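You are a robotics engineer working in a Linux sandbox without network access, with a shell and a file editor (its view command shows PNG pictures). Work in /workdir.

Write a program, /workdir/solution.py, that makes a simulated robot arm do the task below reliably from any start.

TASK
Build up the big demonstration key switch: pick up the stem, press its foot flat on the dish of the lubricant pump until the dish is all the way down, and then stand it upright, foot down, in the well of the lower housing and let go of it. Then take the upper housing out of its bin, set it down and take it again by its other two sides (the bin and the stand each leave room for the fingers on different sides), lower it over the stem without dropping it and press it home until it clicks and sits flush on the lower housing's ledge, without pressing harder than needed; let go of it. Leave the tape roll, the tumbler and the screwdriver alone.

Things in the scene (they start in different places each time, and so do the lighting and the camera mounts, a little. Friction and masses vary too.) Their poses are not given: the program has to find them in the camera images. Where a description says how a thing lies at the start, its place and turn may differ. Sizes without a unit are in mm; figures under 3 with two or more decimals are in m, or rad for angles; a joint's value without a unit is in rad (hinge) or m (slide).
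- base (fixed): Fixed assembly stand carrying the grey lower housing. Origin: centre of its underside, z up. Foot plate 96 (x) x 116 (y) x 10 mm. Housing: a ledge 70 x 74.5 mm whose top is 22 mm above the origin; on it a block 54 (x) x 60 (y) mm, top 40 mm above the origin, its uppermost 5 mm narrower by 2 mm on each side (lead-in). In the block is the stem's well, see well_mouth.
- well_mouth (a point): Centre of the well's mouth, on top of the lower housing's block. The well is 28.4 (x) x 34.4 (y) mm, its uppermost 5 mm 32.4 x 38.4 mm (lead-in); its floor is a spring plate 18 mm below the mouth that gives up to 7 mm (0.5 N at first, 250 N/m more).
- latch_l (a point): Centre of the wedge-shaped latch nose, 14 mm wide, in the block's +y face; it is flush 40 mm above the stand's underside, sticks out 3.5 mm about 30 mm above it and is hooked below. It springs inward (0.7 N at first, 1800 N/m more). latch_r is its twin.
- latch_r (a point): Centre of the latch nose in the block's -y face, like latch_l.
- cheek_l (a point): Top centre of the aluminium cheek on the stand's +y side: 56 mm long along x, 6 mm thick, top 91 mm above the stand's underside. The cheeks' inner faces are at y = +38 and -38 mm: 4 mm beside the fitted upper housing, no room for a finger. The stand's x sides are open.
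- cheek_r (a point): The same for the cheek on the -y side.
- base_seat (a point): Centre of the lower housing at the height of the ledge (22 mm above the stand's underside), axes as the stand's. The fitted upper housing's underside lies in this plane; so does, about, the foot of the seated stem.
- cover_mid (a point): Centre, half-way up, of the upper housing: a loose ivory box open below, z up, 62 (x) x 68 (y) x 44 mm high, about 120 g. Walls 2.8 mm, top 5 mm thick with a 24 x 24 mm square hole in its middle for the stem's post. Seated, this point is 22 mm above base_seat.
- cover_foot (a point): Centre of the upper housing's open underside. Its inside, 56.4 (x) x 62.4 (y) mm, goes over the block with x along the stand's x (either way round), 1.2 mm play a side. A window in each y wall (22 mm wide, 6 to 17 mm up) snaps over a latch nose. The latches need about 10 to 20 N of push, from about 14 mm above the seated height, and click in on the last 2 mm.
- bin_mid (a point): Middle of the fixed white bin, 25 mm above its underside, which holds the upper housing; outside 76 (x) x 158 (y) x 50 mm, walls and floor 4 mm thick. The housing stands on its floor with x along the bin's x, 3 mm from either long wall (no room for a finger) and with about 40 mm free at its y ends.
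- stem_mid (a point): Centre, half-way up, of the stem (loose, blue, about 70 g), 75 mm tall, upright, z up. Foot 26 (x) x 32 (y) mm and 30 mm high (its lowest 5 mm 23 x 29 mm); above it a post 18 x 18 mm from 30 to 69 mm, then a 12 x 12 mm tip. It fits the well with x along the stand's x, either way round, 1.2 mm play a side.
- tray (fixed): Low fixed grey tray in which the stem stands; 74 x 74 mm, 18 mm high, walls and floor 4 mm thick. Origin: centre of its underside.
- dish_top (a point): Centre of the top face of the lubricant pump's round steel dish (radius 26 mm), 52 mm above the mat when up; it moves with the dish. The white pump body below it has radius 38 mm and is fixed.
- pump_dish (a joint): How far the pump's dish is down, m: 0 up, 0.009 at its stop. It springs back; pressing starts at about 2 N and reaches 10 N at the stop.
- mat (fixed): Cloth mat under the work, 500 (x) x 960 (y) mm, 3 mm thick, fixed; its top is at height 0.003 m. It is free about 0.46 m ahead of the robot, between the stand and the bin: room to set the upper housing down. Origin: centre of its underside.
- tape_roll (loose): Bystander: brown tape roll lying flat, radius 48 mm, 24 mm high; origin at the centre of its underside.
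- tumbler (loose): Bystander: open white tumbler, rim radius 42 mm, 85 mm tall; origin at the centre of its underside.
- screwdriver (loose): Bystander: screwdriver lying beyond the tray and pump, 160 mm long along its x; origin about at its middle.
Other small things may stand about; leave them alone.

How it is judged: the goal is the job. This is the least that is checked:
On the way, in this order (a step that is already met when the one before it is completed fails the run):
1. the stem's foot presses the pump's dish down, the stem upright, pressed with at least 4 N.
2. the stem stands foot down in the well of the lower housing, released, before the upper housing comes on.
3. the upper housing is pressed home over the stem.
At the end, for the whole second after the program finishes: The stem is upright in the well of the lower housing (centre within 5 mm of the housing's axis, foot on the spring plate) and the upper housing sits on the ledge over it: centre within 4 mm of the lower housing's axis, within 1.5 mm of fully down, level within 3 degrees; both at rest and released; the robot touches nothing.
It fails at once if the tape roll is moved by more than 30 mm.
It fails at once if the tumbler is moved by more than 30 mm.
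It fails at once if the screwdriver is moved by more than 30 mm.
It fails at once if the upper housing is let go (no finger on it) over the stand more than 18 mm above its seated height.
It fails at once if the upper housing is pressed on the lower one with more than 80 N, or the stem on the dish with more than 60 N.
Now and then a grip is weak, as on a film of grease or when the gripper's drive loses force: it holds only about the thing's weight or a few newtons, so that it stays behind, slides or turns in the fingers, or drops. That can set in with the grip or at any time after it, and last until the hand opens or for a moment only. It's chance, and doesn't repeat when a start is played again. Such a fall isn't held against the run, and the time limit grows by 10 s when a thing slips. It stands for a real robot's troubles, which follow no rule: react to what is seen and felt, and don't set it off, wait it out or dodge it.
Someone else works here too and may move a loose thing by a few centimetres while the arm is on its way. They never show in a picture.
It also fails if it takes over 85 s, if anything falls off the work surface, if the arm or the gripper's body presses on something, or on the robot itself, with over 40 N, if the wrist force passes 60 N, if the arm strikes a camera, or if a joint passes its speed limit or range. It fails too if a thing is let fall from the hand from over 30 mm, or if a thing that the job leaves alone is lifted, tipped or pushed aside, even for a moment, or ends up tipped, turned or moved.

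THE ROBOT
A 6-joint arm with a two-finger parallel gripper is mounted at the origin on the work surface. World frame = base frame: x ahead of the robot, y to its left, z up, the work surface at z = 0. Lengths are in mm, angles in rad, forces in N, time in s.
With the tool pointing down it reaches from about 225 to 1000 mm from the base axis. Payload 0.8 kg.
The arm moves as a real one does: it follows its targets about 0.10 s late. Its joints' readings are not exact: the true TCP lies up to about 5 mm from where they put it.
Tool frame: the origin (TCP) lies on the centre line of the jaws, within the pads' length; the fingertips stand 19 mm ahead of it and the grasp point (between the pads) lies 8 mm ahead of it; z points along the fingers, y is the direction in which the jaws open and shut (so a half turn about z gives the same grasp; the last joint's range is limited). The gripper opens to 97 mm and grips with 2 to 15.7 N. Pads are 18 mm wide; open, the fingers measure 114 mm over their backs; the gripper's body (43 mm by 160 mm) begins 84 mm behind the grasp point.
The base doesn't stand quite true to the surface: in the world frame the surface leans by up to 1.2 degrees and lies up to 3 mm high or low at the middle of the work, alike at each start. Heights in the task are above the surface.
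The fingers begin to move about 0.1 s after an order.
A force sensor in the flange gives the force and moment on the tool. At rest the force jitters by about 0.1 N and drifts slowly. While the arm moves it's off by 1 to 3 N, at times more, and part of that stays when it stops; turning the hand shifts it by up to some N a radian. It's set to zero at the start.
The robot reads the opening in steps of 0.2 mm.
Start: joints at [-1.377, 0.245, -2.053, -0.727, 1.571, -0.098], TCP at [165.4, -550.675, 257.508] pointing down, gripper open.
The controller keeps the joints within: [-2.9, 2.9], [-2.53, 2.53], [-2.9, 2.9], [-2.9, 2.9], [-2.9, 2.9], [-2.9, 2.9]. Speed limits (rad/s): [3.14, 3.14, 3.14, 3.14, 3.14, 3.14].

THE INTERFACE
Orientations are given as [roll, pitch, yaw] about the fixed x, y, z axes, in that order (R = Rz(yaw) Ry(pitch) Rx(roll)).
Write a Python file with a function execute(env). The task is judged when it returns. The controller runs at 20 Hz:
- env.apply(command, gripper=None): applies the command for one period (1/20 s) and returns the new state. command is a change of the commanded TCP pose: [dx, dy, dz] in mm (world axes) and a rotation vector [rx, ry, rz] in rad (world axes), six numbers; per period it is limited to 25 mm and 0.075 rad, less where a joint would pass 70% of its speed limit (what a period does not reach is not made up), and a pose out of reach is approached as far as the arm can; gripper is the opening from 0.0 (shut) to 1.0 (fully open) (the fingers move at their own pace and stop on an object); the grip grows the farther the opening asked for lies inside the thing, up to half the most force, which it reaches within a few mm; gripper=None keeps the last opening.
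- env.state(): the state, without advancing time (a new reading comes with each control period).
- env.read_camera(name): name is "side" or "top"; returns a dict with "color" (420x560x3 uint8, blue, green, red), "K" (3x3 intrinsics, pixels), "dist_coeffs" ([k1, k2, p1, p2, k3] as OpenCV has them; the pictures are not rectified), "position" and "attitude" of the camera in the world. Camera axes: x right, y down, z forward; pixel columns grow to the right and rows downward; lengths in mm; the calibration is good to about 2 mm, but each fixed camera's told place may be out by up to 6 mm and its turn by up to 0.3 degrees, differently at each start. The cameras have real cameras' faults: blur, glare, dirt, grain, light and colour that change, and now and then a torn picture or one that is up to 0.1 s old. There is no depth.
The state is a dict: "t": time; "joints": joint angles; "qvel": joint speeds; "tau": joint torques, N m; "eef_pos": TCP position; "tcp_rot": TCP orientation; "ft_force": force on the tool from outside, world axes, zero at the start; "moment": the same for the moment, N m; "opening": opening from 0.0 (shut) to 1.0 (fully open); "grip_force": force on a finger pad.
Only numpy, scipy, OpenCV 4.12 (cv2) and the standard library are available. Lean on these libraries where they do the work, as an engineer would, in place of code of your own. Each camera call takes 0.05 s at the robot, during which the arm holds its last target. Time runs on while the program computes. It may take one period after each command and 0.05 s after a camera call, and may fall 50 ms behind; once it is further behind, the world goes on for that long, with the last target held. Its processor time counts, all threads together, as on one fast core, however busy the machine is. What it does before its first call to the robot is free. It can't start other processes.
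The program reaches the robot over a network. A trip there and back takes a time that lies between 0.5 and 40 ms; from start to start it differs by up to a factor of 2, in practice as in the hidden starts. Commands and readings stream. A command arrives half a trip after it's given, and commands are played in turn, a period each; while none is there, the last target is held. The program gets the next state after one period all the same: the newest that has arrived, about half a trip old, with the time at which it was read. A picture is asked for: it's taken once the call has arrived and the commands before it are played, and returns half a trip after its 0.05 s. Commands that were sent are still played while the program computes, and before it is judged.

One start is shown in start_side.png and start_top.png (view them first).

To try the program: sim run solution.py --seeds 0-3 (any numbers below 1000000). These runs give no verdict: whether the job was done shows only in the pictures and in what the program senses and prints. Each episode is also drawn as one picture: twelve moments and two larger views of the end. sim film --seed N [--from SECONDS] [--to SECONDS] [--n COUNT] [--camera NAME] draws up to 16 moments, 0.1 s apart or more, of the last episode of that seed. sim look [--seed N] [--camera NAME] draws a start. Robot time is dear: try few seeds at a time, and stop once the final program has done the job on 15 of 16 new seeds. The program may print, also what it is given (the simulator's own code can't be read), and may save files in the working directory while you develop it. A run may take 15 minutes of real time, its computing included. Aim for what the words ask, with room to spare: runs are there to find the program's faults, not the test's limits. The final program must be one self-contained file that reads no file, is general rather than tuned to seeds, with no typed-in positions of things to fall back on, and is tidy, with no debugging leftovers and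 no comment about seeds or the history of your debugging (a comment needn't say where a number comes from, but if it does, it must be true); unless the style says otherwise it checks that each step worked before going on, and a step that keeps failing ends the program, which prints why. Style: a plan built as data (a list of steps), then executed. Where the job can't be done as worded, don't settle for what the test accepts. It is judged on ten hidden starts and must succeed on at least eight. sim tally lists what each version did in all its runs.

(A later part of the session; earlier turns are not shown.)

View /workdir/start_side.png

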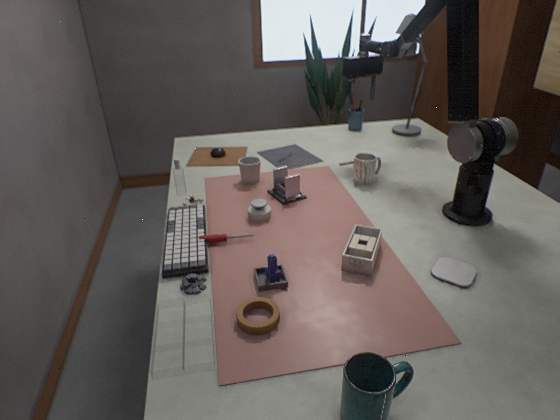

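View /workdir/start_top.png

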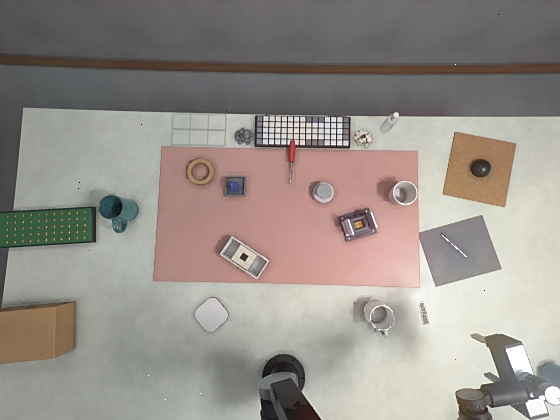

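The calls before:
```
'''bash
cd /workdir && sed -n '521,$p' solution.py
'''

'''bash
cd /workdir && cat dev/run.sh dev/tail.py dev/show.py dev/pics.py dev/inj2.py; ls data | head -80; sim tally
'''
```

```text
    def read(self, state):
        self.rot = self.R.T @ Rotation.from_euler("xyz", state["tcp_rot"]).as_matrix()
        self.tip = self.R.T @ (state["eef_pos"] - self.p) + TIP * self.rot[:, 2]
        self.force = self.R.T @ state["ft_force"]
        moment = self.R.T @ state["moment"]
        # sideways forces at the fingertips show far more cleanly in the moment
        self.contact = np.array([-moment[1] / SENSOR_LEVER, moment[0] / SENSOR_LEVER, self.force[2]])
        self.width = state["opening"] * FULL_OPENING
        self.pad_force = state["grip_force"]

    @property
    def yaw(self):
        return self.target[3]

    def step(self, target=None):
        if target is not None:
            self.target = np.array(target, float)
        rot = Rotation.from_euler("xyz", [np.pi, self.target[4], self.target[3]]).as_matrix()
        tcp = self.target[:3] - TIP * rot[:, 2]
        turn = Rotation.from_matrix(rot @ self.sent[1].T).as_rotvec()
        command = np.r_[self.R @ (tcp - self.sent[0]), self.R @ turn]
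        self.sent = tcp, rot
        self.read(self.env.apply(command, self.gap / FULL_OPENING))
        if self.held is not None and self.width < self.held - 3:
            self.held = None
            raise Slipped("the part has left the fingers")

    def wait(self, seconds):
        for _ in range(round(seconds / PERIOD)):
            self.step()

    def bearing(self, point):
        return np.arctan2(point[1] - self.base[1], point[0] - self.base[0])

    def yaw_for(self, point, jaws, every=np.pi):
        """The nearest yaw within the wrist's range that shuts the jaws along the direction `jaws`."""
        options = jaws + np.pi / 2 + every * np.arange(-8, 9)
        options = options[np.abs(options - self.bearing(point)) < WRIST_RANGE]
        return options[np.abs(options - self.yaw).argmin()]

    def follow(self, *poses):
        """Run through the poses, rounding the corners a little. Entries left out stay as they are."""
        path = [self.target]
        for pose in poses:
            a = path[-1]
            b = np.r_[pose, a[len(pose):]]
            swing = abs(self.bearing(b) - self.bearing(a) - b[3] + a[3])
            seconds = max(np.linalg.norm(b[:3] - a[:3]) / self.SPEED, abs(b[2] - a[2]) / self.LIFT_SPEED,
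                          np.linalg.norm(b[3:] - a[3:]) / self.TURN_SPEED, swing / self.JOINT_SPEED)
            if seconds > 1e-3:
                path += [a] * 2 * (len(path) > 1) + list(np.linspace(a, b, int(seconds / PERIOD) + 2)[1:])
        n = self.SMOOTHING
        path = np.array([path[0]] * (n - 2) + path + [path[-1]] * (n - 1))
        if np.ptp(path, axis=0).any():
            for pose in np.lib.stride_tricks.sliding_window_view(path, n, axis=0).mean(2):
                self.step(pose)

    def rise_to(self, z):
        self.follow(np.r_[self.target[:2], z])

    def settle(self, tolerance=0.6, seconds=0.8):
        for _ in range(round(seconds / PERIOD)):
            if np.linalg.norm(self.tip - self.target[:3]) < tolerance:
                return
            self.step()

    def creep(self, goal, speed, touched):
        """Move straight to goal unless touched() turns true; returns the fingertips' place if it does."""
        start = self.target[:3].copy()
        count = int(np.linalg.norm(goal - start) / (speed * PERIOD)) + 1
        for point in [*np.linspace(start, goal, count + 1)[1:], goal, goal]:
            self.step(np.r_[point, self.target[3:]])
            if touched():
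                where = self.tip.copy()
                way = (goal - start) / np.linalg.norm(goal - start)
                self.step(np.r_[point + way * ((where - point) @ way - 1.0), self.target[3:]])
                return where
        return None

    def lower(self, z, speed, touched):
        return self.creep(np.r_[self.target[:2], z], speed, touched)

    def ease(self, z, speed, enough):
        """Move up or down toward z until enough() turns true, yielding to sideways forces."""
        stride = np.sign(z - self.target[2]) * speed * PERIOD
        while not enough() and (z - self.target[2]) * stride > 0:
            sideways = (self.contact - self.unloaded)[:2]
            give = 0.06 * (sideways - np.clip(sideways, -0.2, 0.2))
            self.step(self.target + np.r_[np.clip(give, -0.5, 0.5), stride, 0, 0])

    def finger_touch(self):
        """A test that turns true when the empty fingers meet something."""
        return lambda: self.pad_force > 0.6

    def tare(self):
        """Take the present forces as no load."""
        readings = []
        for _ in range(4):
            self.step()
            readings.append(self.contact)
        self.unloaded = np.mean(readings, 0)

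    def load(self):
        return self.contact[2] - self.unloaded[2]

    def load_over(self, newtons):
        return lambda: self.load() > newtons

    def set_gap(self, gap):
        """Move the fingers to gap, or as far as they get, and return their opening."""
        self.held, self.gap = None, gap
        self.wait(0.15)
        for _ in range(25):
            before = self.width
            self.step()
            if abs(self.width - gap) < 2 or abs(self.width - before) < 0.3:
                break
        return self.width

    def grip(self, *widths):
        """Shut the fingers on a part that should have one of these widths, and return which."""
        self.set_gap(0.0)
        for _ in range(8):
            self.step()
            for width in widths:
                if abs(self.width - width) < 1.2 and self.pad_force > 5:
                    self.held = width
                    return width
        raise Failed(f"the fingers shut to {self.width:.1f} mm with {self.pad_force:.1f} N, not firmly on the part")


# ================================================================ the job
class Job:
    """What is known of the scene, and the steps of the work."""

    def __init__(self, env):
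        self.env = env
        self.arm = self.cams = self.heights = None
        self.scene = {}                     # poses as the cameras see them
        self.shift = np.zeros(3)            # from there to where the arm finds them
        self.stand = None                   # pose as felt
        self.in_hand = None                 # the carried part's underside from the fingertips, in the hand's axes
        self.stem_jaws = 0.0                # direction of the jaws in the carried stem's frame
        self.upset = False                  # a step has failed, and the part's whereabouts are in doubt
        self.greased = self.stem_seated = self.cover_on = False

    # ------------------------------------------------------------ looking
    def picture(self, name, count=3):
        """The camera as told, and the median of a few shots, which outvotes a torn one."""
        shots = [self.env.read_camera(name) for _ in range(count)]
        return View(Camera.as_told(shots[0]), np.median([s["color"] for s in shots], 0).astype(np.float32))

    def view(self, name, count=3):
        return View(self.cams[name], self.picture(name, count).image)

    def map_heights(self, views):
        """How high things stand on GRID. Whatever is not recognised counts as tall as the cheeks."""
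        taken = np.ones_like(ON_MAT)
        for view in views:
            tints = cv2.GaussianBlur(tints_of(view), (0, 0), 1.0)
            taken &= cv2.dilate((tints[..., 1] + np.abs(tints[..., 0]) / 2 > 0.33).astype(np.uint8), np.ones((5, 5))) > 0
        self.heights = np.where(taken | ~ON_MAT, CHEEK_TOP, 0.0)
        top = views[0].cam
        for name, height in (("tray", 18), ("pump", DISH_TOP), ("bin", BIN_HEIGHT), ("stand", SEAT + STEM_HEIGHT)):
            corners = corners_of(name, self.scene[name])
            outline = cv2.convexHull(cells_of(np.vstack([corners, top.on_plane(top.project(corners))])))
            area = cv2.fillConvexPoly(np.zeros(taken.shape, np.uint8), outline, 1)
            self.heights[cv2.dilate(area, np.ones((7, 7))) > 0] = height

    def free_spot(self, radius, *close_to):
        """A place on the mat that is bare to about that radius, as near the given things as may be."""
        room = cv2.distanceTransform((self.heights == 0).astype(np.uint8), cv2.DIST_L2, 5) * CELL
        cost = 50 * np.maximum(radius - room, 0) + np.abs(GRID[..., 0] - self.arm.base[0] - EASY_REACH)
        cost += sum(np.linalg.norm(GRID - self.scene[name][:2], axis=2) for name in close_to)
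        best = np.unravel_index(cost.argmin(), cost.shape)
        if room[best] < 0.7 * radius:
            raise Failed("there is no free place on the mat")
        return np.r_[GRID[best], 0] + self.shift

    def ground(self, point):
        """Height of what a part standing at point stands on."""
        for name, size, z in (("tray", (66, 66), FLOOR), ("bin", BIN_INSIDE, FLOOR),
                              ("pump", (44, 44), DISH_TOP), ("stand", (24, 24), SEAT)):
            pose = self.scene[name]
            if (np.abs(rot_z(-pose[3])[:2, :2] @ (point[:2] - pose[:2])) < np.array(size) / 2).all():
                return z
        return 0.0

    def is_still_there(self, name):
        """Check from the side, with the hand waiting above it, that a part has not been moved."""
        shows = shows_stem if name == "stem" else shows_cover
        for count in (1, 3):
            side = self.view("side", count)
            pose = fit([side], self.scene, [name], rounds=4)[name]
            if shows(side, pose) and np.linalg.norm((pose - self.scene[name])[:2]) < 6:
                return True
        return False

    def post_is_up(self):
        """Whether the stem's post is seen standing where the well would hold it."""
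        return shows_stem(self.view("side"), self.scene["stand"] + [0, 0, SEAT, 0])

    def look_around(self, name):
        """Take the arm out of both cameras' way; returns their views and where on GRID the part may be."""
        arm = self.arm
        last = self.scene[name]
        aside = max(arm.bearing(last) - 0.55, arm.bearing(arm.base + arm.R.T @ START_TCP))
        point = np.r_[(arm.base + EASY_REACH * heading(aside))[:2], 200]
        self.travel(point, np.clip(arm.yaw, aside - WRIST_RANGE, aside + WRIST_RANGE))
        arm.wait(0.2)
        return [self.view("top"), self.view("side")], near(last, 220)

    def find_stem(self):
        views, allowed = self.look_around("stem")
        pose = np.r_[blue_spot(views[0], allowed), 0, 0]
        pose[2] = self.ground(pose)
        rest = {name: p for name, p in self.scene.items() if "stem" not in name}
        upright = fit_turned(views, fit(views, {**rest, "stem": pose}, ["stem"], rounds=4), "stem", HALF_TURN)
        lying = fit_turned(views, {**rest, "lying stem": pose}, "lying stem", 2 * HALF_TURN)
        if best_of(views, [upright, lying], ["stem", "lying stem"]) is upright:
            self.scene = upright
            self.stem_seated = self.greased and upright["stem"][2] == SEAT
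        else:
            self.scene = {**rest, "stem": lying["lying stem"], "lying stem": lying["lying stem"]}

    def find_cover(self):
        views, allowed = self.look_around("cover")
        stand = self.scene["stand"]
        on_stand = {**self.scene, "cover": stand + [0, 0, BLOCK_TOP - 4, 0]}
        if is_bright_top(views[0], on_stand["cover"]):
            self.scene, self.cover_on = on_stand, True
            return
        allowed &= ~near(self.scene["pump"], 40) & ~near(stand, 40)
        pose = search(views, [("cover", 0)], COVER_HEIGHT, HALF_TURN[:8], allowed)[0][1]
        pose[2] = self.ground(pose)
        self.scene = fit_turned(views, fit(views, {**self.scene, "cover": pose}, ["cover"]), "cover", [0, np.pi / 2])
        if not shows_cover(views[0], self.scene["cover"]):
            raise Failed("the cover is not seen standing upright")

    # ------------------------------------------------------------ moving
    def felt(self, name):
        """Where the arm will find a thing that the cameras have placed."""
        return self.scene[name] + np.r_[self.shift, 0]

    def travel(self, point, yaw):
        """Take the fingertips to point, or as near above it as clears whatever stands on the way."""
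        arm = self.arm
        z = SEAT + STEM_HEIGHT
        if self.in_hand is not None:
            way = np.linspace(arm.target[:2], point[:2], 40) - self.shift[:2]
            i, j = np.clip(((way - GRID[0, 0]) / CELL).astype(int), 0, np.array(self.heights.shape) - 1).T
            z = cv2.dilate(self.heights, np.ones((41, 41), np.uint8))[i, j].max() - self.in_hand[2]
        z += self.shift[2] + 20
        arm.follow(np.r_[arm.target[:2], max(z, arm.target[2])], np.r_[point[:2], max(z, point[2]), yaw])

    def hover_over(self, name, jaws, gap, every=np.pi):
        """Bring the hand above a loose part and return its pose; fails if the part has been moved."""
        pose = self.felt(name)
        self.arm.gap = gap
        height = STEM_HEIGHT + 36 if name == "stem" else COVER_HEIGHT + 67
        self.travel(pose[:3] + height * UP, self.arm.yaw_for(pose, pose[3] + jaws, every))
        if not self.is_still_there(name):
            raise Failed(f"the {name} is not where it was")
        return pose

    def reach_down(self, z, rims, what):
        """Lower the empty fingers to z, slowly past the heights of rims they could land on."""
        arm = self.arm
        for rim in rims:
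            if arm.target[2] > rim + 12:
                arm.rise_to(rim + 7)
            if arm.lower(max(rim - 6, z), 25, arm.finger_touch()) is not None:
                raise Failed(f"a finger landed on {what}")
        arm.rise_to(z)

    def take(self, underside, *widths):
        """Grip a part and note how it sits; the jaws centre it in their own direction."""
        arm = self.arm
        arm.settle(1.0)
        width = arm.grip(*widths)
        self.in_hand = rot_z(-arm.yaw) @ (underside - arm.tip) * [1, 0, 1]
        return width

    def bring(self, underside, yaw):
        """Carry the part to 10 mm above the given place; returns the fingertips' height with it there."""
        arm = self.arm
        hand = underside - rot_z(yaw) @ self.in_hand
        self.travel(hand + 10 * UP, yaw)
        arm.tare()
        arm.lower(hand[2] + 10, 70, arm.load_over(4.5))
        return hand[2]

    def let_go(self, name, z, clearance):
        """Open the hand around a part whose underside is at z, and note where it stands."""
        arm = self.arm
        place = np.r_[(arm.tip + rot_z(arm.yaw) @ self.in_hand)[:2], z]
        self.scene[name] = np.r_[place - self.shift, arm.yaw]
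        self.in_hand = None
        arm.set_gap(min(arm.width + clearance, FULL_OPENING))

    def put_down(self, name, spot, yaw, leeway=9):
        arm = self.arm
        if arm.lower(self.bring(spot, yaw) - leeway, 16, arm.load_over(2.5)) is None:
            raise Failed(f"the mat was not felt under the {name}")
        self.let_go(name, spot[2], 24)

    def clear_hand(self, name=None):
        """After a failure: stand the part on the mat if it is still in the fingers, and draw the hand up."""
        arm = self.arm
        arm.held = None
        arm.wait(0.3)
        if self.in_hand is not None:
            self.scene[name][:2] = (arm.tip - self.shift)[:2]
            if arm.width > (10 if name == "stem" else 55):
                arm.held = arm.width
                self.in_hand[2] -= 20       # it may have slid down
                self.put_down(name, self.free_spot(72, name), arm.yaw, leeway=35)
        self.in_hand = None
        arm.set_gap(min(max(arm.width + 10, arm.gap), FULL_OPENING))
        above = np.r_[arm.target[:2], max(arm.target[2], DISH_TOP + STEM_HEIGHT + 20)]
        arm.follow(above, np.r_[above, arm.yaw, 0])

    # ------------------------------------------------------------ steps
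    def survey(self):
        told = {name: self.picture(name) for name in ("top", "side")}
        R, p, self.cams = register({n: v.cam for n, v in told.items()}, {n: v.image for n, v in told.items()})
        views = [View(self.cams[name], told[name].image) for name in told]
        # the tumbler is sought only so that it is not taken for something else
        groups = [([("stand", 0)], 20, HALF_TURN), ([("bin", 0), ("cover", FLOOR)], 48, HALF_TURN),
                  ([("pump", 0)], 40, [0]), ([("tray", 0), ("stem", FLOOR)], 20, HALF_TURN[:8]), ([("tumbler", 0)], 70, [0])]
        inland = (np.abs(GRID) < MAT_SIZE / 2 - 30).all(2)
        matches = best_layout([search(views, *group, inland) for group in groups])
        scene = {}
        for (parts, _, _), (score, pose) in zip(groups[:-1], matches):
            if score < 0.35:
                raise Failed(f"the {parts[0][0]} is not in the pictures")
            scene.update({name: pose + [0, 0, z, 0] for name, z in parts})
        scene["stem"][:2] = blue_spot(views[0], near(scene["tray"], 45))
        for parts, _, _ in groups[:-1]:
            scene = fit(views, scene, [name for name, _ in parts])
        self.scene = fit_turned(views, scene, "stem", HALF_TURN)
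        self.map_heights(views)
        self.arm = Arm(self.env, R, p)

    def feel_stand(self):
        """Touch one cheek on its inside, its ends and its top."""
        arm = self.arm
        stand = self.scene["stand"].copy()
        stand[3] = (stand[3] + np.pi / 2) % np.pi - np.pi / 2
        x_axis, y_axis = heading(stand[3]), heading(stand[3] + np.pi / 2)
        depth = CHEEK_TOP - 16

        if self.upset:
            self.clear_hand()
        arm.gap = 0.0
        self.travel(local(stand, [0, 14, depth]), arm.yaw_for(stand, stand[3]))
        arm.rise_to(depth)
        touch = arm.creep(local(stand, [0, 48, depth]), 20, arm.finger_touch())
        if touch is None:
            raise Failed("no cheek was felt beside the fingers")
        stand[:3] += y_axis * ((touch - stand[:3]) @ y_axis + PAD_WIDTH / 2 - CHEEK_INSIDE)

        arm.follow(local(stand, [0, 23, depth]))
        arm.set_gap(CHEEK_LENGTH + 32)
        arm.follow(local(stand, [0, CHEEK_MIDDLE, depth]))
        arm.tare()
        arm.set_gap(0.0)
        arm.wait(0.1)
        if not CHEEK_LENGTH - 1.5 < arm.width < CHEEK_LENGTH + 28:
            raise Failed("the cheek's ends were not felt")
        drawn = np.sign((arm.contact - arm.unloaded) @ x_axis)  # a finger touching alone draws the hand to the middle
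        stand[:3] += x_axis * ((arm.tip - stand[:3]) @ x_axis + drawn * (arm.width - CHEEK_LENGTH) / 2)

        arm.gap = arm.width + 8
        arm.wait(0.15)
        arm.follow(local(stand, [0, CHEEK_MIDDLE, CHEEK_TOP + 16]))
        arm.set_gap(CHEEK_LENGTH - 16)
        touch = arm.lower(CHEEK_TOP - 14, 14, arm.finger_touch())
        if touch is None:
            raise Failed("the cheek's top was not felt")
        stand[2] = touch[2] - CHEEK_TOP
        self.stand, self.shift = stand, stand[:3] - self.scene["stand"][:3]

    def recover_stem(self):
        self.clear_hand("stem")
        self.find_stem()

    def stand_stem_up(self):
        """Lay the fallen stem in a roomy place, take its post at a slant, and swing it upright."""
        arm = self.arm
        stem = self.felt("lying stem")
        del self.scene["lying stem"]
        arm.gap = 56
        yaw = arm.yaw_for(stem, stem[3] + np.pi / 2)
        side = np.sign(np.cos(yaw - stem[3]))               # whether the post points along the hand's x or against it
        self.travel(local(stem, [-4, 0, 60]), yaw)
        arm.rise_to(stem[2] + 60)
        arm.lower(stem[2] + 7, 25, arm.finger_touch())
        self.take(stem[:3], *STEM_FOOT, STEM_POST)

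        spot = self.free_spot(125, "stem")
        self.put_down("stem", spot, arm.yaw_for(spot, arm.bearing(spot)), leeway=15)
        yaw, slant = arm.yaw, side * np.pi / 4
        post = self.felt("stem")[:3] + 15 * side * heading(yaw) + 11 * UP
        arm.follow(arm.target[:3] + 20 * UP, np.r_[post + 16 * UP, yaw, slant])
        arm.lower(post[2], 25, arm.finger_touch())
        self.take(post - 15 * UP, STEM_POST)
        self.in_hand = np.array([-3.5 * side, 0, -STEM_SHOULDER - 15])
        arm.follow(post + 55 * UP, np.r_[post + 50 * UP, yaw, -slant])
        arm.tare()
        if arm.lower(spot[2] + STEM_SHOULDER + 3, 14, arm.load_over(2.5)) is None:
            raise Failed("the mat was not felt under the stem")
        self.let_go("stem", spot[2], 28)
        self.clear_hand()

    def square_stem(self, z, *widths):
        """Squeeze a stem standing at height z, turn the hand a quarter and grip its post, which centres it both ways."""
        arm = self.arm
        arm.settle(1.5)
        width = arm.grip(*widths)
        underside = np.r_[arm.tip[:2], z]
        arm.set_gap(52)
        arm.follow(np.r_[underside + STEM_GRIP * UP, arm.yaw_for(underside, arm.yaw)])
        self.take(underside, STEM_POST)
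        return width

    def take_stem(self):
        """The first squeeze is on the foot, whose width tells its long side from its short."""
        stem = self.hover_over("stem", np.pi / 2, 64, every=np.pi / 2)
        self.reach_down(stem[2] + 20, [stem[2] + STEM_HEIGHT, stem[2] + STEM_SHOULDER - 3], "the stem")
        self.stem_jaws = np.pi / 2 if self.square_stem(stem[2], *STEM_FOOT) == STEM_FOOT[0] else 0.0

    def grease_stem(self):
        """Press the dish down to its stop. That may tilt the stem in the fingers, so grip it afresh on the dish."""
        arm = self.arm
        dish = self.felt("pump")[:3] + DISH_TOP * UP
        stop = self.bring(dish, arm.yaw) - DISH_TRAVEL
        arm.ease(stop - 18, 16, arm.load_over(7))
        arm.ease(stop - 18, 9, arm.load_over(12))
        arm.wait(0.3)
        height = arm.tip[2] - (dish[2] - DISH_TRAVEL + STEM_SHOULDER)
        if arm.load() < 11.5 or not -5 < height < 40:
            raise Failed(f"the dish took {arm.load():.0f} N, {height:.0f} mm above its stop")
        self.greased = True
        up = arm.tip[2] + DISH_TRAVEL
        arm.ease(up + 10, 20, lambda: arm.load() < 2.5 or arm.tip[2] > up - 3)
        self.let_go("stem", dish[2], 10)
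        arm.follow(self.felt("stem")[:3] + STEM_GRIP * UP)
        self.square_stem(dish[2], STEM_POST)
        self.stem_jaws += np.pi / 2

    def seat_stem(self):
        """Lower the foot into the well and let go. If it catches on the last step, aim a little aside."""
        arm = self.arm
        yaw = arm.yaw_for(self.stand, self.stand[3] + self.stem_jaws)
        seat = self.bring(local(self.stand, [0, 0, BLOCK_TOP]), yaw) - BLOCK_TOP + SEAT
        axis = arm.target[:2].copy()
        for aim in WELL_AIMS:
            # the arm holds its line only in a steady descent, so each try starts well above the step
            arm.follow(np.r_[arm.target[:2], seat + 28], axis + rot_z(self.stand[3])[:2, :2] @ aim)
            arm.lower(seat - 1, 18, arm.load_over(3))
            height = arm.tip[2] - seat
            if not 4 < height < 15.5:
                break
            print(f"the stem caught {height:.1f} mm above its seat")
        if height > 4:
            raise Failed("the stem does not go down into the well")
        self.let_go("stem", self.stand[2] + SEAT, 16)
        arm.rise_to(self.stand[2] + SEAT + STEM_HEIGHT + 30)
        if not self.post_is_up():
            raise Failed("the stem is not seen upright in the well")
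        self.stem_seated = True

    def recover_cover(self):
        self.clear_hand("cover")
        self.find_cover()

    def take_cover(self):
        """Grip the cover by its y sides, where the bin leaves room."""
        arm = self.arm
        cover = self.hover_over("cover", np.pi / 2, COVER_SIZE[1] + 24)
        self.reach_down(cover[2] + COVER_GRIP, [cover[2] + COVER_HEIGHT], "the cover or the bin")
        self.take(cover[:3], COVER_SIZE[1])

    def set_cover_down(self):
        spot = self.free_spot(72, "stand", "stand", "cover")
        self.put_down("cover", spot, self.arm.yaw_for(spot, self.stand[3] + np.pi / 2))

    def retake_cover(self):
        """Grip the cover by its x sides, where the stand leaves room."""
        arm, cover = self.arm, self.felt("cover")
        above = cover[:3] + (COVER_HEIGHT + 10) * UP
        arm.follow(above, np.r_[above, arm.yaw_for(cover, cover[3])])
        self.reach_down(cover[2] + COVER_GRIP, [cover[2] + COVER_HEIGHT], "the cover")
        self.take(cover[:3], COVER_SIZE[0])

    def lower_cover(self):
        """Lower the cover over the stem until the latches carry it, and let go."""
        arm = self.arm
        yaw = arm.yaw_for(self.stand, self.stand[3])
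        seat = self.bring(local(self.stand, [0, 0, SEAT + STEM_HEIGHT]), yaw) - STEM_HEIGHT
        if arm.lower(seat + BLOCK_TOP - SEAT + 6, 35, arm.load_over(4)) is None:
            arm.ease(seat + 4, 12, arm.load_over(5))
        height = arm.tip[2] - seat
        # a cover that has slid in the fingers lands early, but then the post stands out of it
        if height > 15.5 and not self.post_is_up():
            raise Failed(f"the cover caught {height:.1f} mm above its seat")
        self.let_go("cover", self.stand[2] + BLOCK_TOP - 4, 10)
        self.cover_on = True

    def press_cover(self):
        """Push on the cover's top, a fingertip either side of the post, until it is down on the ledge."""
        arm = self.arm
        seated = local(self.stand, [0, 0, SEAT + COVER_HEIGHT])
        arm.follow(seated + 22 * UP)
        arm.set_gap(36)
        arm.tare()
        arm.ease(seated[2] - 8, 12, lambda: arm.load() > (4 if arm.tip[2] < seated[2] + 0.6 else 30))
        height = arm.tip[2] - seated[2]
        if abs(height) > 1.0 or arm.load() < 4:
            raise Failed(f"the push ended at {arm.load():.0f} N, {height:.1f} mm above the seated height")

    def recentre_cover(self):
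        """Squeeze a cover that lies over the stem by its x sides, on the stand's axis."""
        arm = self.arm
        top = local(self.stand, [0, 0, BLOCK_TOP + COVER_HEIGHT])
        arm.gap = COVER_SIZE[0] + 22
        self.travel(top + 30 * UP, arm.yaw_for(top, self.stand[3]))
        self.reach_down(top[2] - 26, [top[2] + 12, top[2]], "the cover")
        arm.settle()
        arm.grip(COVER_SIZE[0])
        arm.set_gap(COVER_SIZE[0] + 10)

    def withdraw(self):
        self.arm.rise_to(self.stand[2] + SEAT + STEM_HEIGHT + 50)
        if not self.post_is_up():
            raise Failed("the stem's post is not seen standing out of the cover")


# ================================================================ the plan
# A step is run if `needed` says so. If it fails, the plan goes back to the step `resume`.
Step = namedtuple("Step", "action resume needed", defaults=[lambda job: True])
MOST_FAILURES = 4               # of one step

PLAN = [
    Step(Job.survey, Job.survey),
    Step(Job.feel_stand, Job.feel_stand),
    Step(Job.recover_stem, Job.recover_stem, lambda job: job.upset),
    Step(Job.stand_stem_up, Job.recover_stem, lambda job: "lying stem" in job.scene),
    Step(Job.take_stem, Job.recover_stem, lambda job: not job.stem_seated),
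    Step(Job.grease_stem, Job.recover_stem, lambda job: not job.greased),
    Step(Job.seat_stem, Job.recover_stem, lambda job: not job.stem_seated),
    Step(Job.recover_cover, Job.recover_cover, lambda job: job.upset),
    Step(Job.take_cover, Job.recover_cover, lambda job: not job.cover_on),
    Step(Job.set_cover_down, Job.recover_cover, lambda job: not job.cover_on),
    Step(Job.retake_cover, Job.recover_cover, lambda job: not job.cover_on),
    Step(Job.lower_cover, Job.recover_cover, lambda job: not job.cover_on),
    Step(Job.recentre_cover, Job.recentre_cover, lambda job: job.arm.tip[2] > job.stand[2] + SEAT + STEM_HEIGHT or job.upset),
    Step(Job.press_cover, Job.recentre_cover),
    Step(Job.withdraw, Job.withdraw),
]


def execute(env):
    job, failures, at = Job(env), Counter(), 0
    while at < len(PLAN):
        step = PLAN[at]
        name = step.action.__name__.replace("_", " ")
        try:
            if step.needed(job):
                step.action(job)
                job.upset = False
            at += 1
        except Failed as why:
            print(f"{env.state()['t']:.1f} s: {name} failed: {why}")
            failures[name] += 1
            if failures[name] >= MOST_FAILURES:
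                print(f"giving up: {name} keeps failing")
                return
            job.upset = True
            at = [s.action for s in PLAN].index(step.resume)
    print(f"{env.state()['t']:.1f} s: the switch is assembled")
```

```text
cd /workdir; cat solution.py $2 dev/tail.py > dev/spied.py; sim run dev/spied.py --seeds $1 | grep -v "drawn, pic" | sed 's/(forces smoothed.*limit)//'


_execute = execute
def execute(env):
    import pickle, time, sys
    log, pics = [], []
    class Spy:
        job = None
        def state(s): return env.state()
        def apply(s, c, g=None):
            st = env.apply(c, g); f = sys._getframe(1); arm = f.f_locals['self']; names = []
            while f and f.f_code.co_name != 'execute': names.append(f.f_code.co_name); f = f.f_back
            if f and 'job' in f.f_locals: s.job = f.f_locals['job']
            log.append(('/'.join(names[:0:-1]), st, arm.target.copy(), g)); return st
        def read_camera(s, n):
            r = env.read_camera(n); pics.append((env.state()['t'], n, r)); return r
    spy = Spy()
    try: _execute(spy)
    finally:
        j = spy.job
        key = '%d' % round(pics[0][2]['position'][0] * 1000)
        info = {} if j is None else dict(R=j.arm.R, p=j.arm.p, scene=j.scene, stand=j.stand, shift=j.shift, cams={n: vars(c) for n, c in j.cams.items()})
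        if j: print('log', key, 'shift', j.shift.round(1))
        pickle.dump(dict(log=log, pics=pics, **info), open('data/run_%s.pkl' % key, 'wb'))
import sys,pickle,numpy as np
sys.path.insert(0,'.')
from solution import *
np.set_printoptions(precision=1,suppress=True,linewidth=200,floatmode='fixed')
d=pickle.load(open('data/run_%s.pkl'%sys.argv[1],'rb'));t0,t1=float(sys.argv[2]),float(sys.argv[3]);k=int(sys.argv[4]) if len(sys.argv)>4 else 1
R,p,S=d['R'],d['p'],d['stand'];Q=rot_z(S[3])
for tag,st,tg,g in d['log'][::k]:
    if t0<=st['t']<=t1:
        rot=R.T@Rotation.from_euler('xyz',st['tcp_rot']).as_matrix();tip=R.T@(st['eef_pos']-p)+19*rot[:,2]
        print('%.2f'%st['t'],tag[-24:],Q.T@(tip-S[:3]),'e',Q.T@(tip-tg[:3]),'F',Q.T@R.T@st['ft_force'],'M',(Q.T@R.T@st['moment']*100).round().astype(int),'%.1f %.1f'%(st['opening']*97,st['grip_force']))
import sys,pickle,numpy as np
sys.path.insert(0,'.')
from solution import *
key,name=sys.argv[1:3]
d=pickle.load(open('data/run_%s.pkl'%key,'rb'));out=[];last=(-9,'')
print({k:v.round(1) for k,v in d['scene'].items()})
for t,n,r in d['pics']:
    if n==last[1] and t-last[0]<.25: continue
    last=(t,n);u=Camera(**d['cams'][n]).project(d['scene'][name][:3]+[0,0,40]);w=int(sys.argv[3]) if len(sys.argv)>3 else 90
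    a=cv2.resize(cv2.getRectSubPix(r['color'],(w,w),tuple(map(float,u))),(320,320),interpolation=cv2.INTER_CUBIC);cv2.putText(a,'%.1f'%t,(4,20),0,.7,(0,255,0),2);out.append(a)
while len(out)%5:out.append(out[0]*0)
cv2.imwrite('/tmp/a.png',np.vstack([np.hstack(out[i:i+5]) for i in range(0,len(out),5)]))

_ss=Job.seat_stem
def seat_stem(self):
    arm=self.arm
    yaw = arm.yaw_for(self.stand, self.stand[3] + self.stem_jaws)
    seat = self.bring(local(self.stand, [0, 0, BLOCK_TOP]), yaw) - BLOCK_TOP + SEAT
    arm.lower(seat+11,18,arm.load_over(3));arm.wait(.3);arm.tare();c=arm.target[:3].copy();out=[]
    for way in (heading(arm.yaw + np.pi / 2), heading(arm.yaw)):
        r=[]
        for sg in (1,-1):
            t=arm.creep(c+sg*9*way,5,lambda:(arm.unloaded-arm.contact)@way*sg>0.5)
            r.append(np.nan if t is None else (t-c)@way)
            arm.follow(c);arm.settle(.3,1)
        out.append('%.2f (play %.2f)'%((r[0]+r[1])/2,(r[0]-r[1])/2))
    print('jaw dir',out[0],'| pad dir',out[1],'hand vs stand %.0f'%np.degrees(arm.yaw-self.stand[3]),'in hand',self.in_hand.round(1))
    _ss(self)
PLAN[6]=PLAN[6]._replace(action=seat_stem)
cap_1799213611728876266.pkl
cap_1799213612130845538.pkl
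cap_1799213612148012683.pkl
cap_1799213612372966794.pkl
e1_1799213932354744870.pkl
run_450936.pkl
run_454328.pkl
run_455423.pkl
run_455516.pkl
run_455943.pkl
run_457832.pkl
run_458199.pkl
run_458529.pkl
run_458901.pkl
run_459277.pkl
run_460012.pkl
run_461413.pkl
run_461752.pkl
run_461809.pkl
run_464176.pkl
run_464331.pkl
run_464404.pkl
run_464749.pkl
run_465262.pkl
run_465533.pkl
run_465729.pkl
run_465820.pkl
run_466368.pkl
run_466414.pkl
run_468128.pkl
run_469016.pkl
run_469020.pkl
run_469361.pkl
run_469456.pkl
run_471214.pkl
run_471302.pkl
run_471584.pkl
run_472559.pkl
run_473835.pkl
run_474368.pkl
run_474779.pkl
run_475018.pkl
run_476708.pkl
run_476764.pkl
run_478859.pkl
run_480082.pkl
run_481411.pkl
run_481898.pkl
run_485451.pkl
run_486231.pkl
run_487701.pkl
run_488691.pkl
run_490889.pkl
run_490904.pkl
run_491253.pkl
run_491368.pkl
run_491574.pkl
run_491856.pkl
run_492222.pkl
run_492798.pkl
run_493066.pkl
run_493182.pkl
run_495261.pkl
run_496233.pkl
version 1, dev/cap.py: 4 runs, on seeds 0-3; peak wrist force 0 N, highest fall 0 mm, largest shift of a thing to be left alone 0 mm
version 2, dev/exp1.py: 1 runs, on seeds 1; peak wrist force 13 N, highest fall 0 mm, largest shift of a thing to be left alone 0 mm
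version 3, dev/spied.py: 2 runs, on seeds 0-1; peak wrist force 18 N, highest fall 0 mm, largest shift of a thing to be left alone 0 mm
version 4, dev/spied.py: 8 runs, on seeds 0,2-8; peak wrist force 22 N, highest fall 0 mm, largest shift of a thing to be left alone 0 mm
version 5, dev/spied.py: 8 runs, on seeds 2,4,7-12; peak wrist force 19 N, highest fall 0 mm, largest shift of a thing to be left alone 0 mm
version 6, dev/cap.py: 40 runs, on seeds 100-139; peak wrist force 0 N, highest fall 0 mm, largest shift of a thing to be left alone 0 mm
version 7, dev/spied.py: 4 runs, on seeds 9-11,13; peak wrist force 19 N, highest fall 0 mm, largest shift of a thing to be left alone 0 mm
version 8, dev/spied.py: 6 runs, on seeds 9,14-18; peak wrist force 31 N, highest fall 0 mm, largest shift of a thing to be left alone 0 mm
The program as it stands hasn't run.
```

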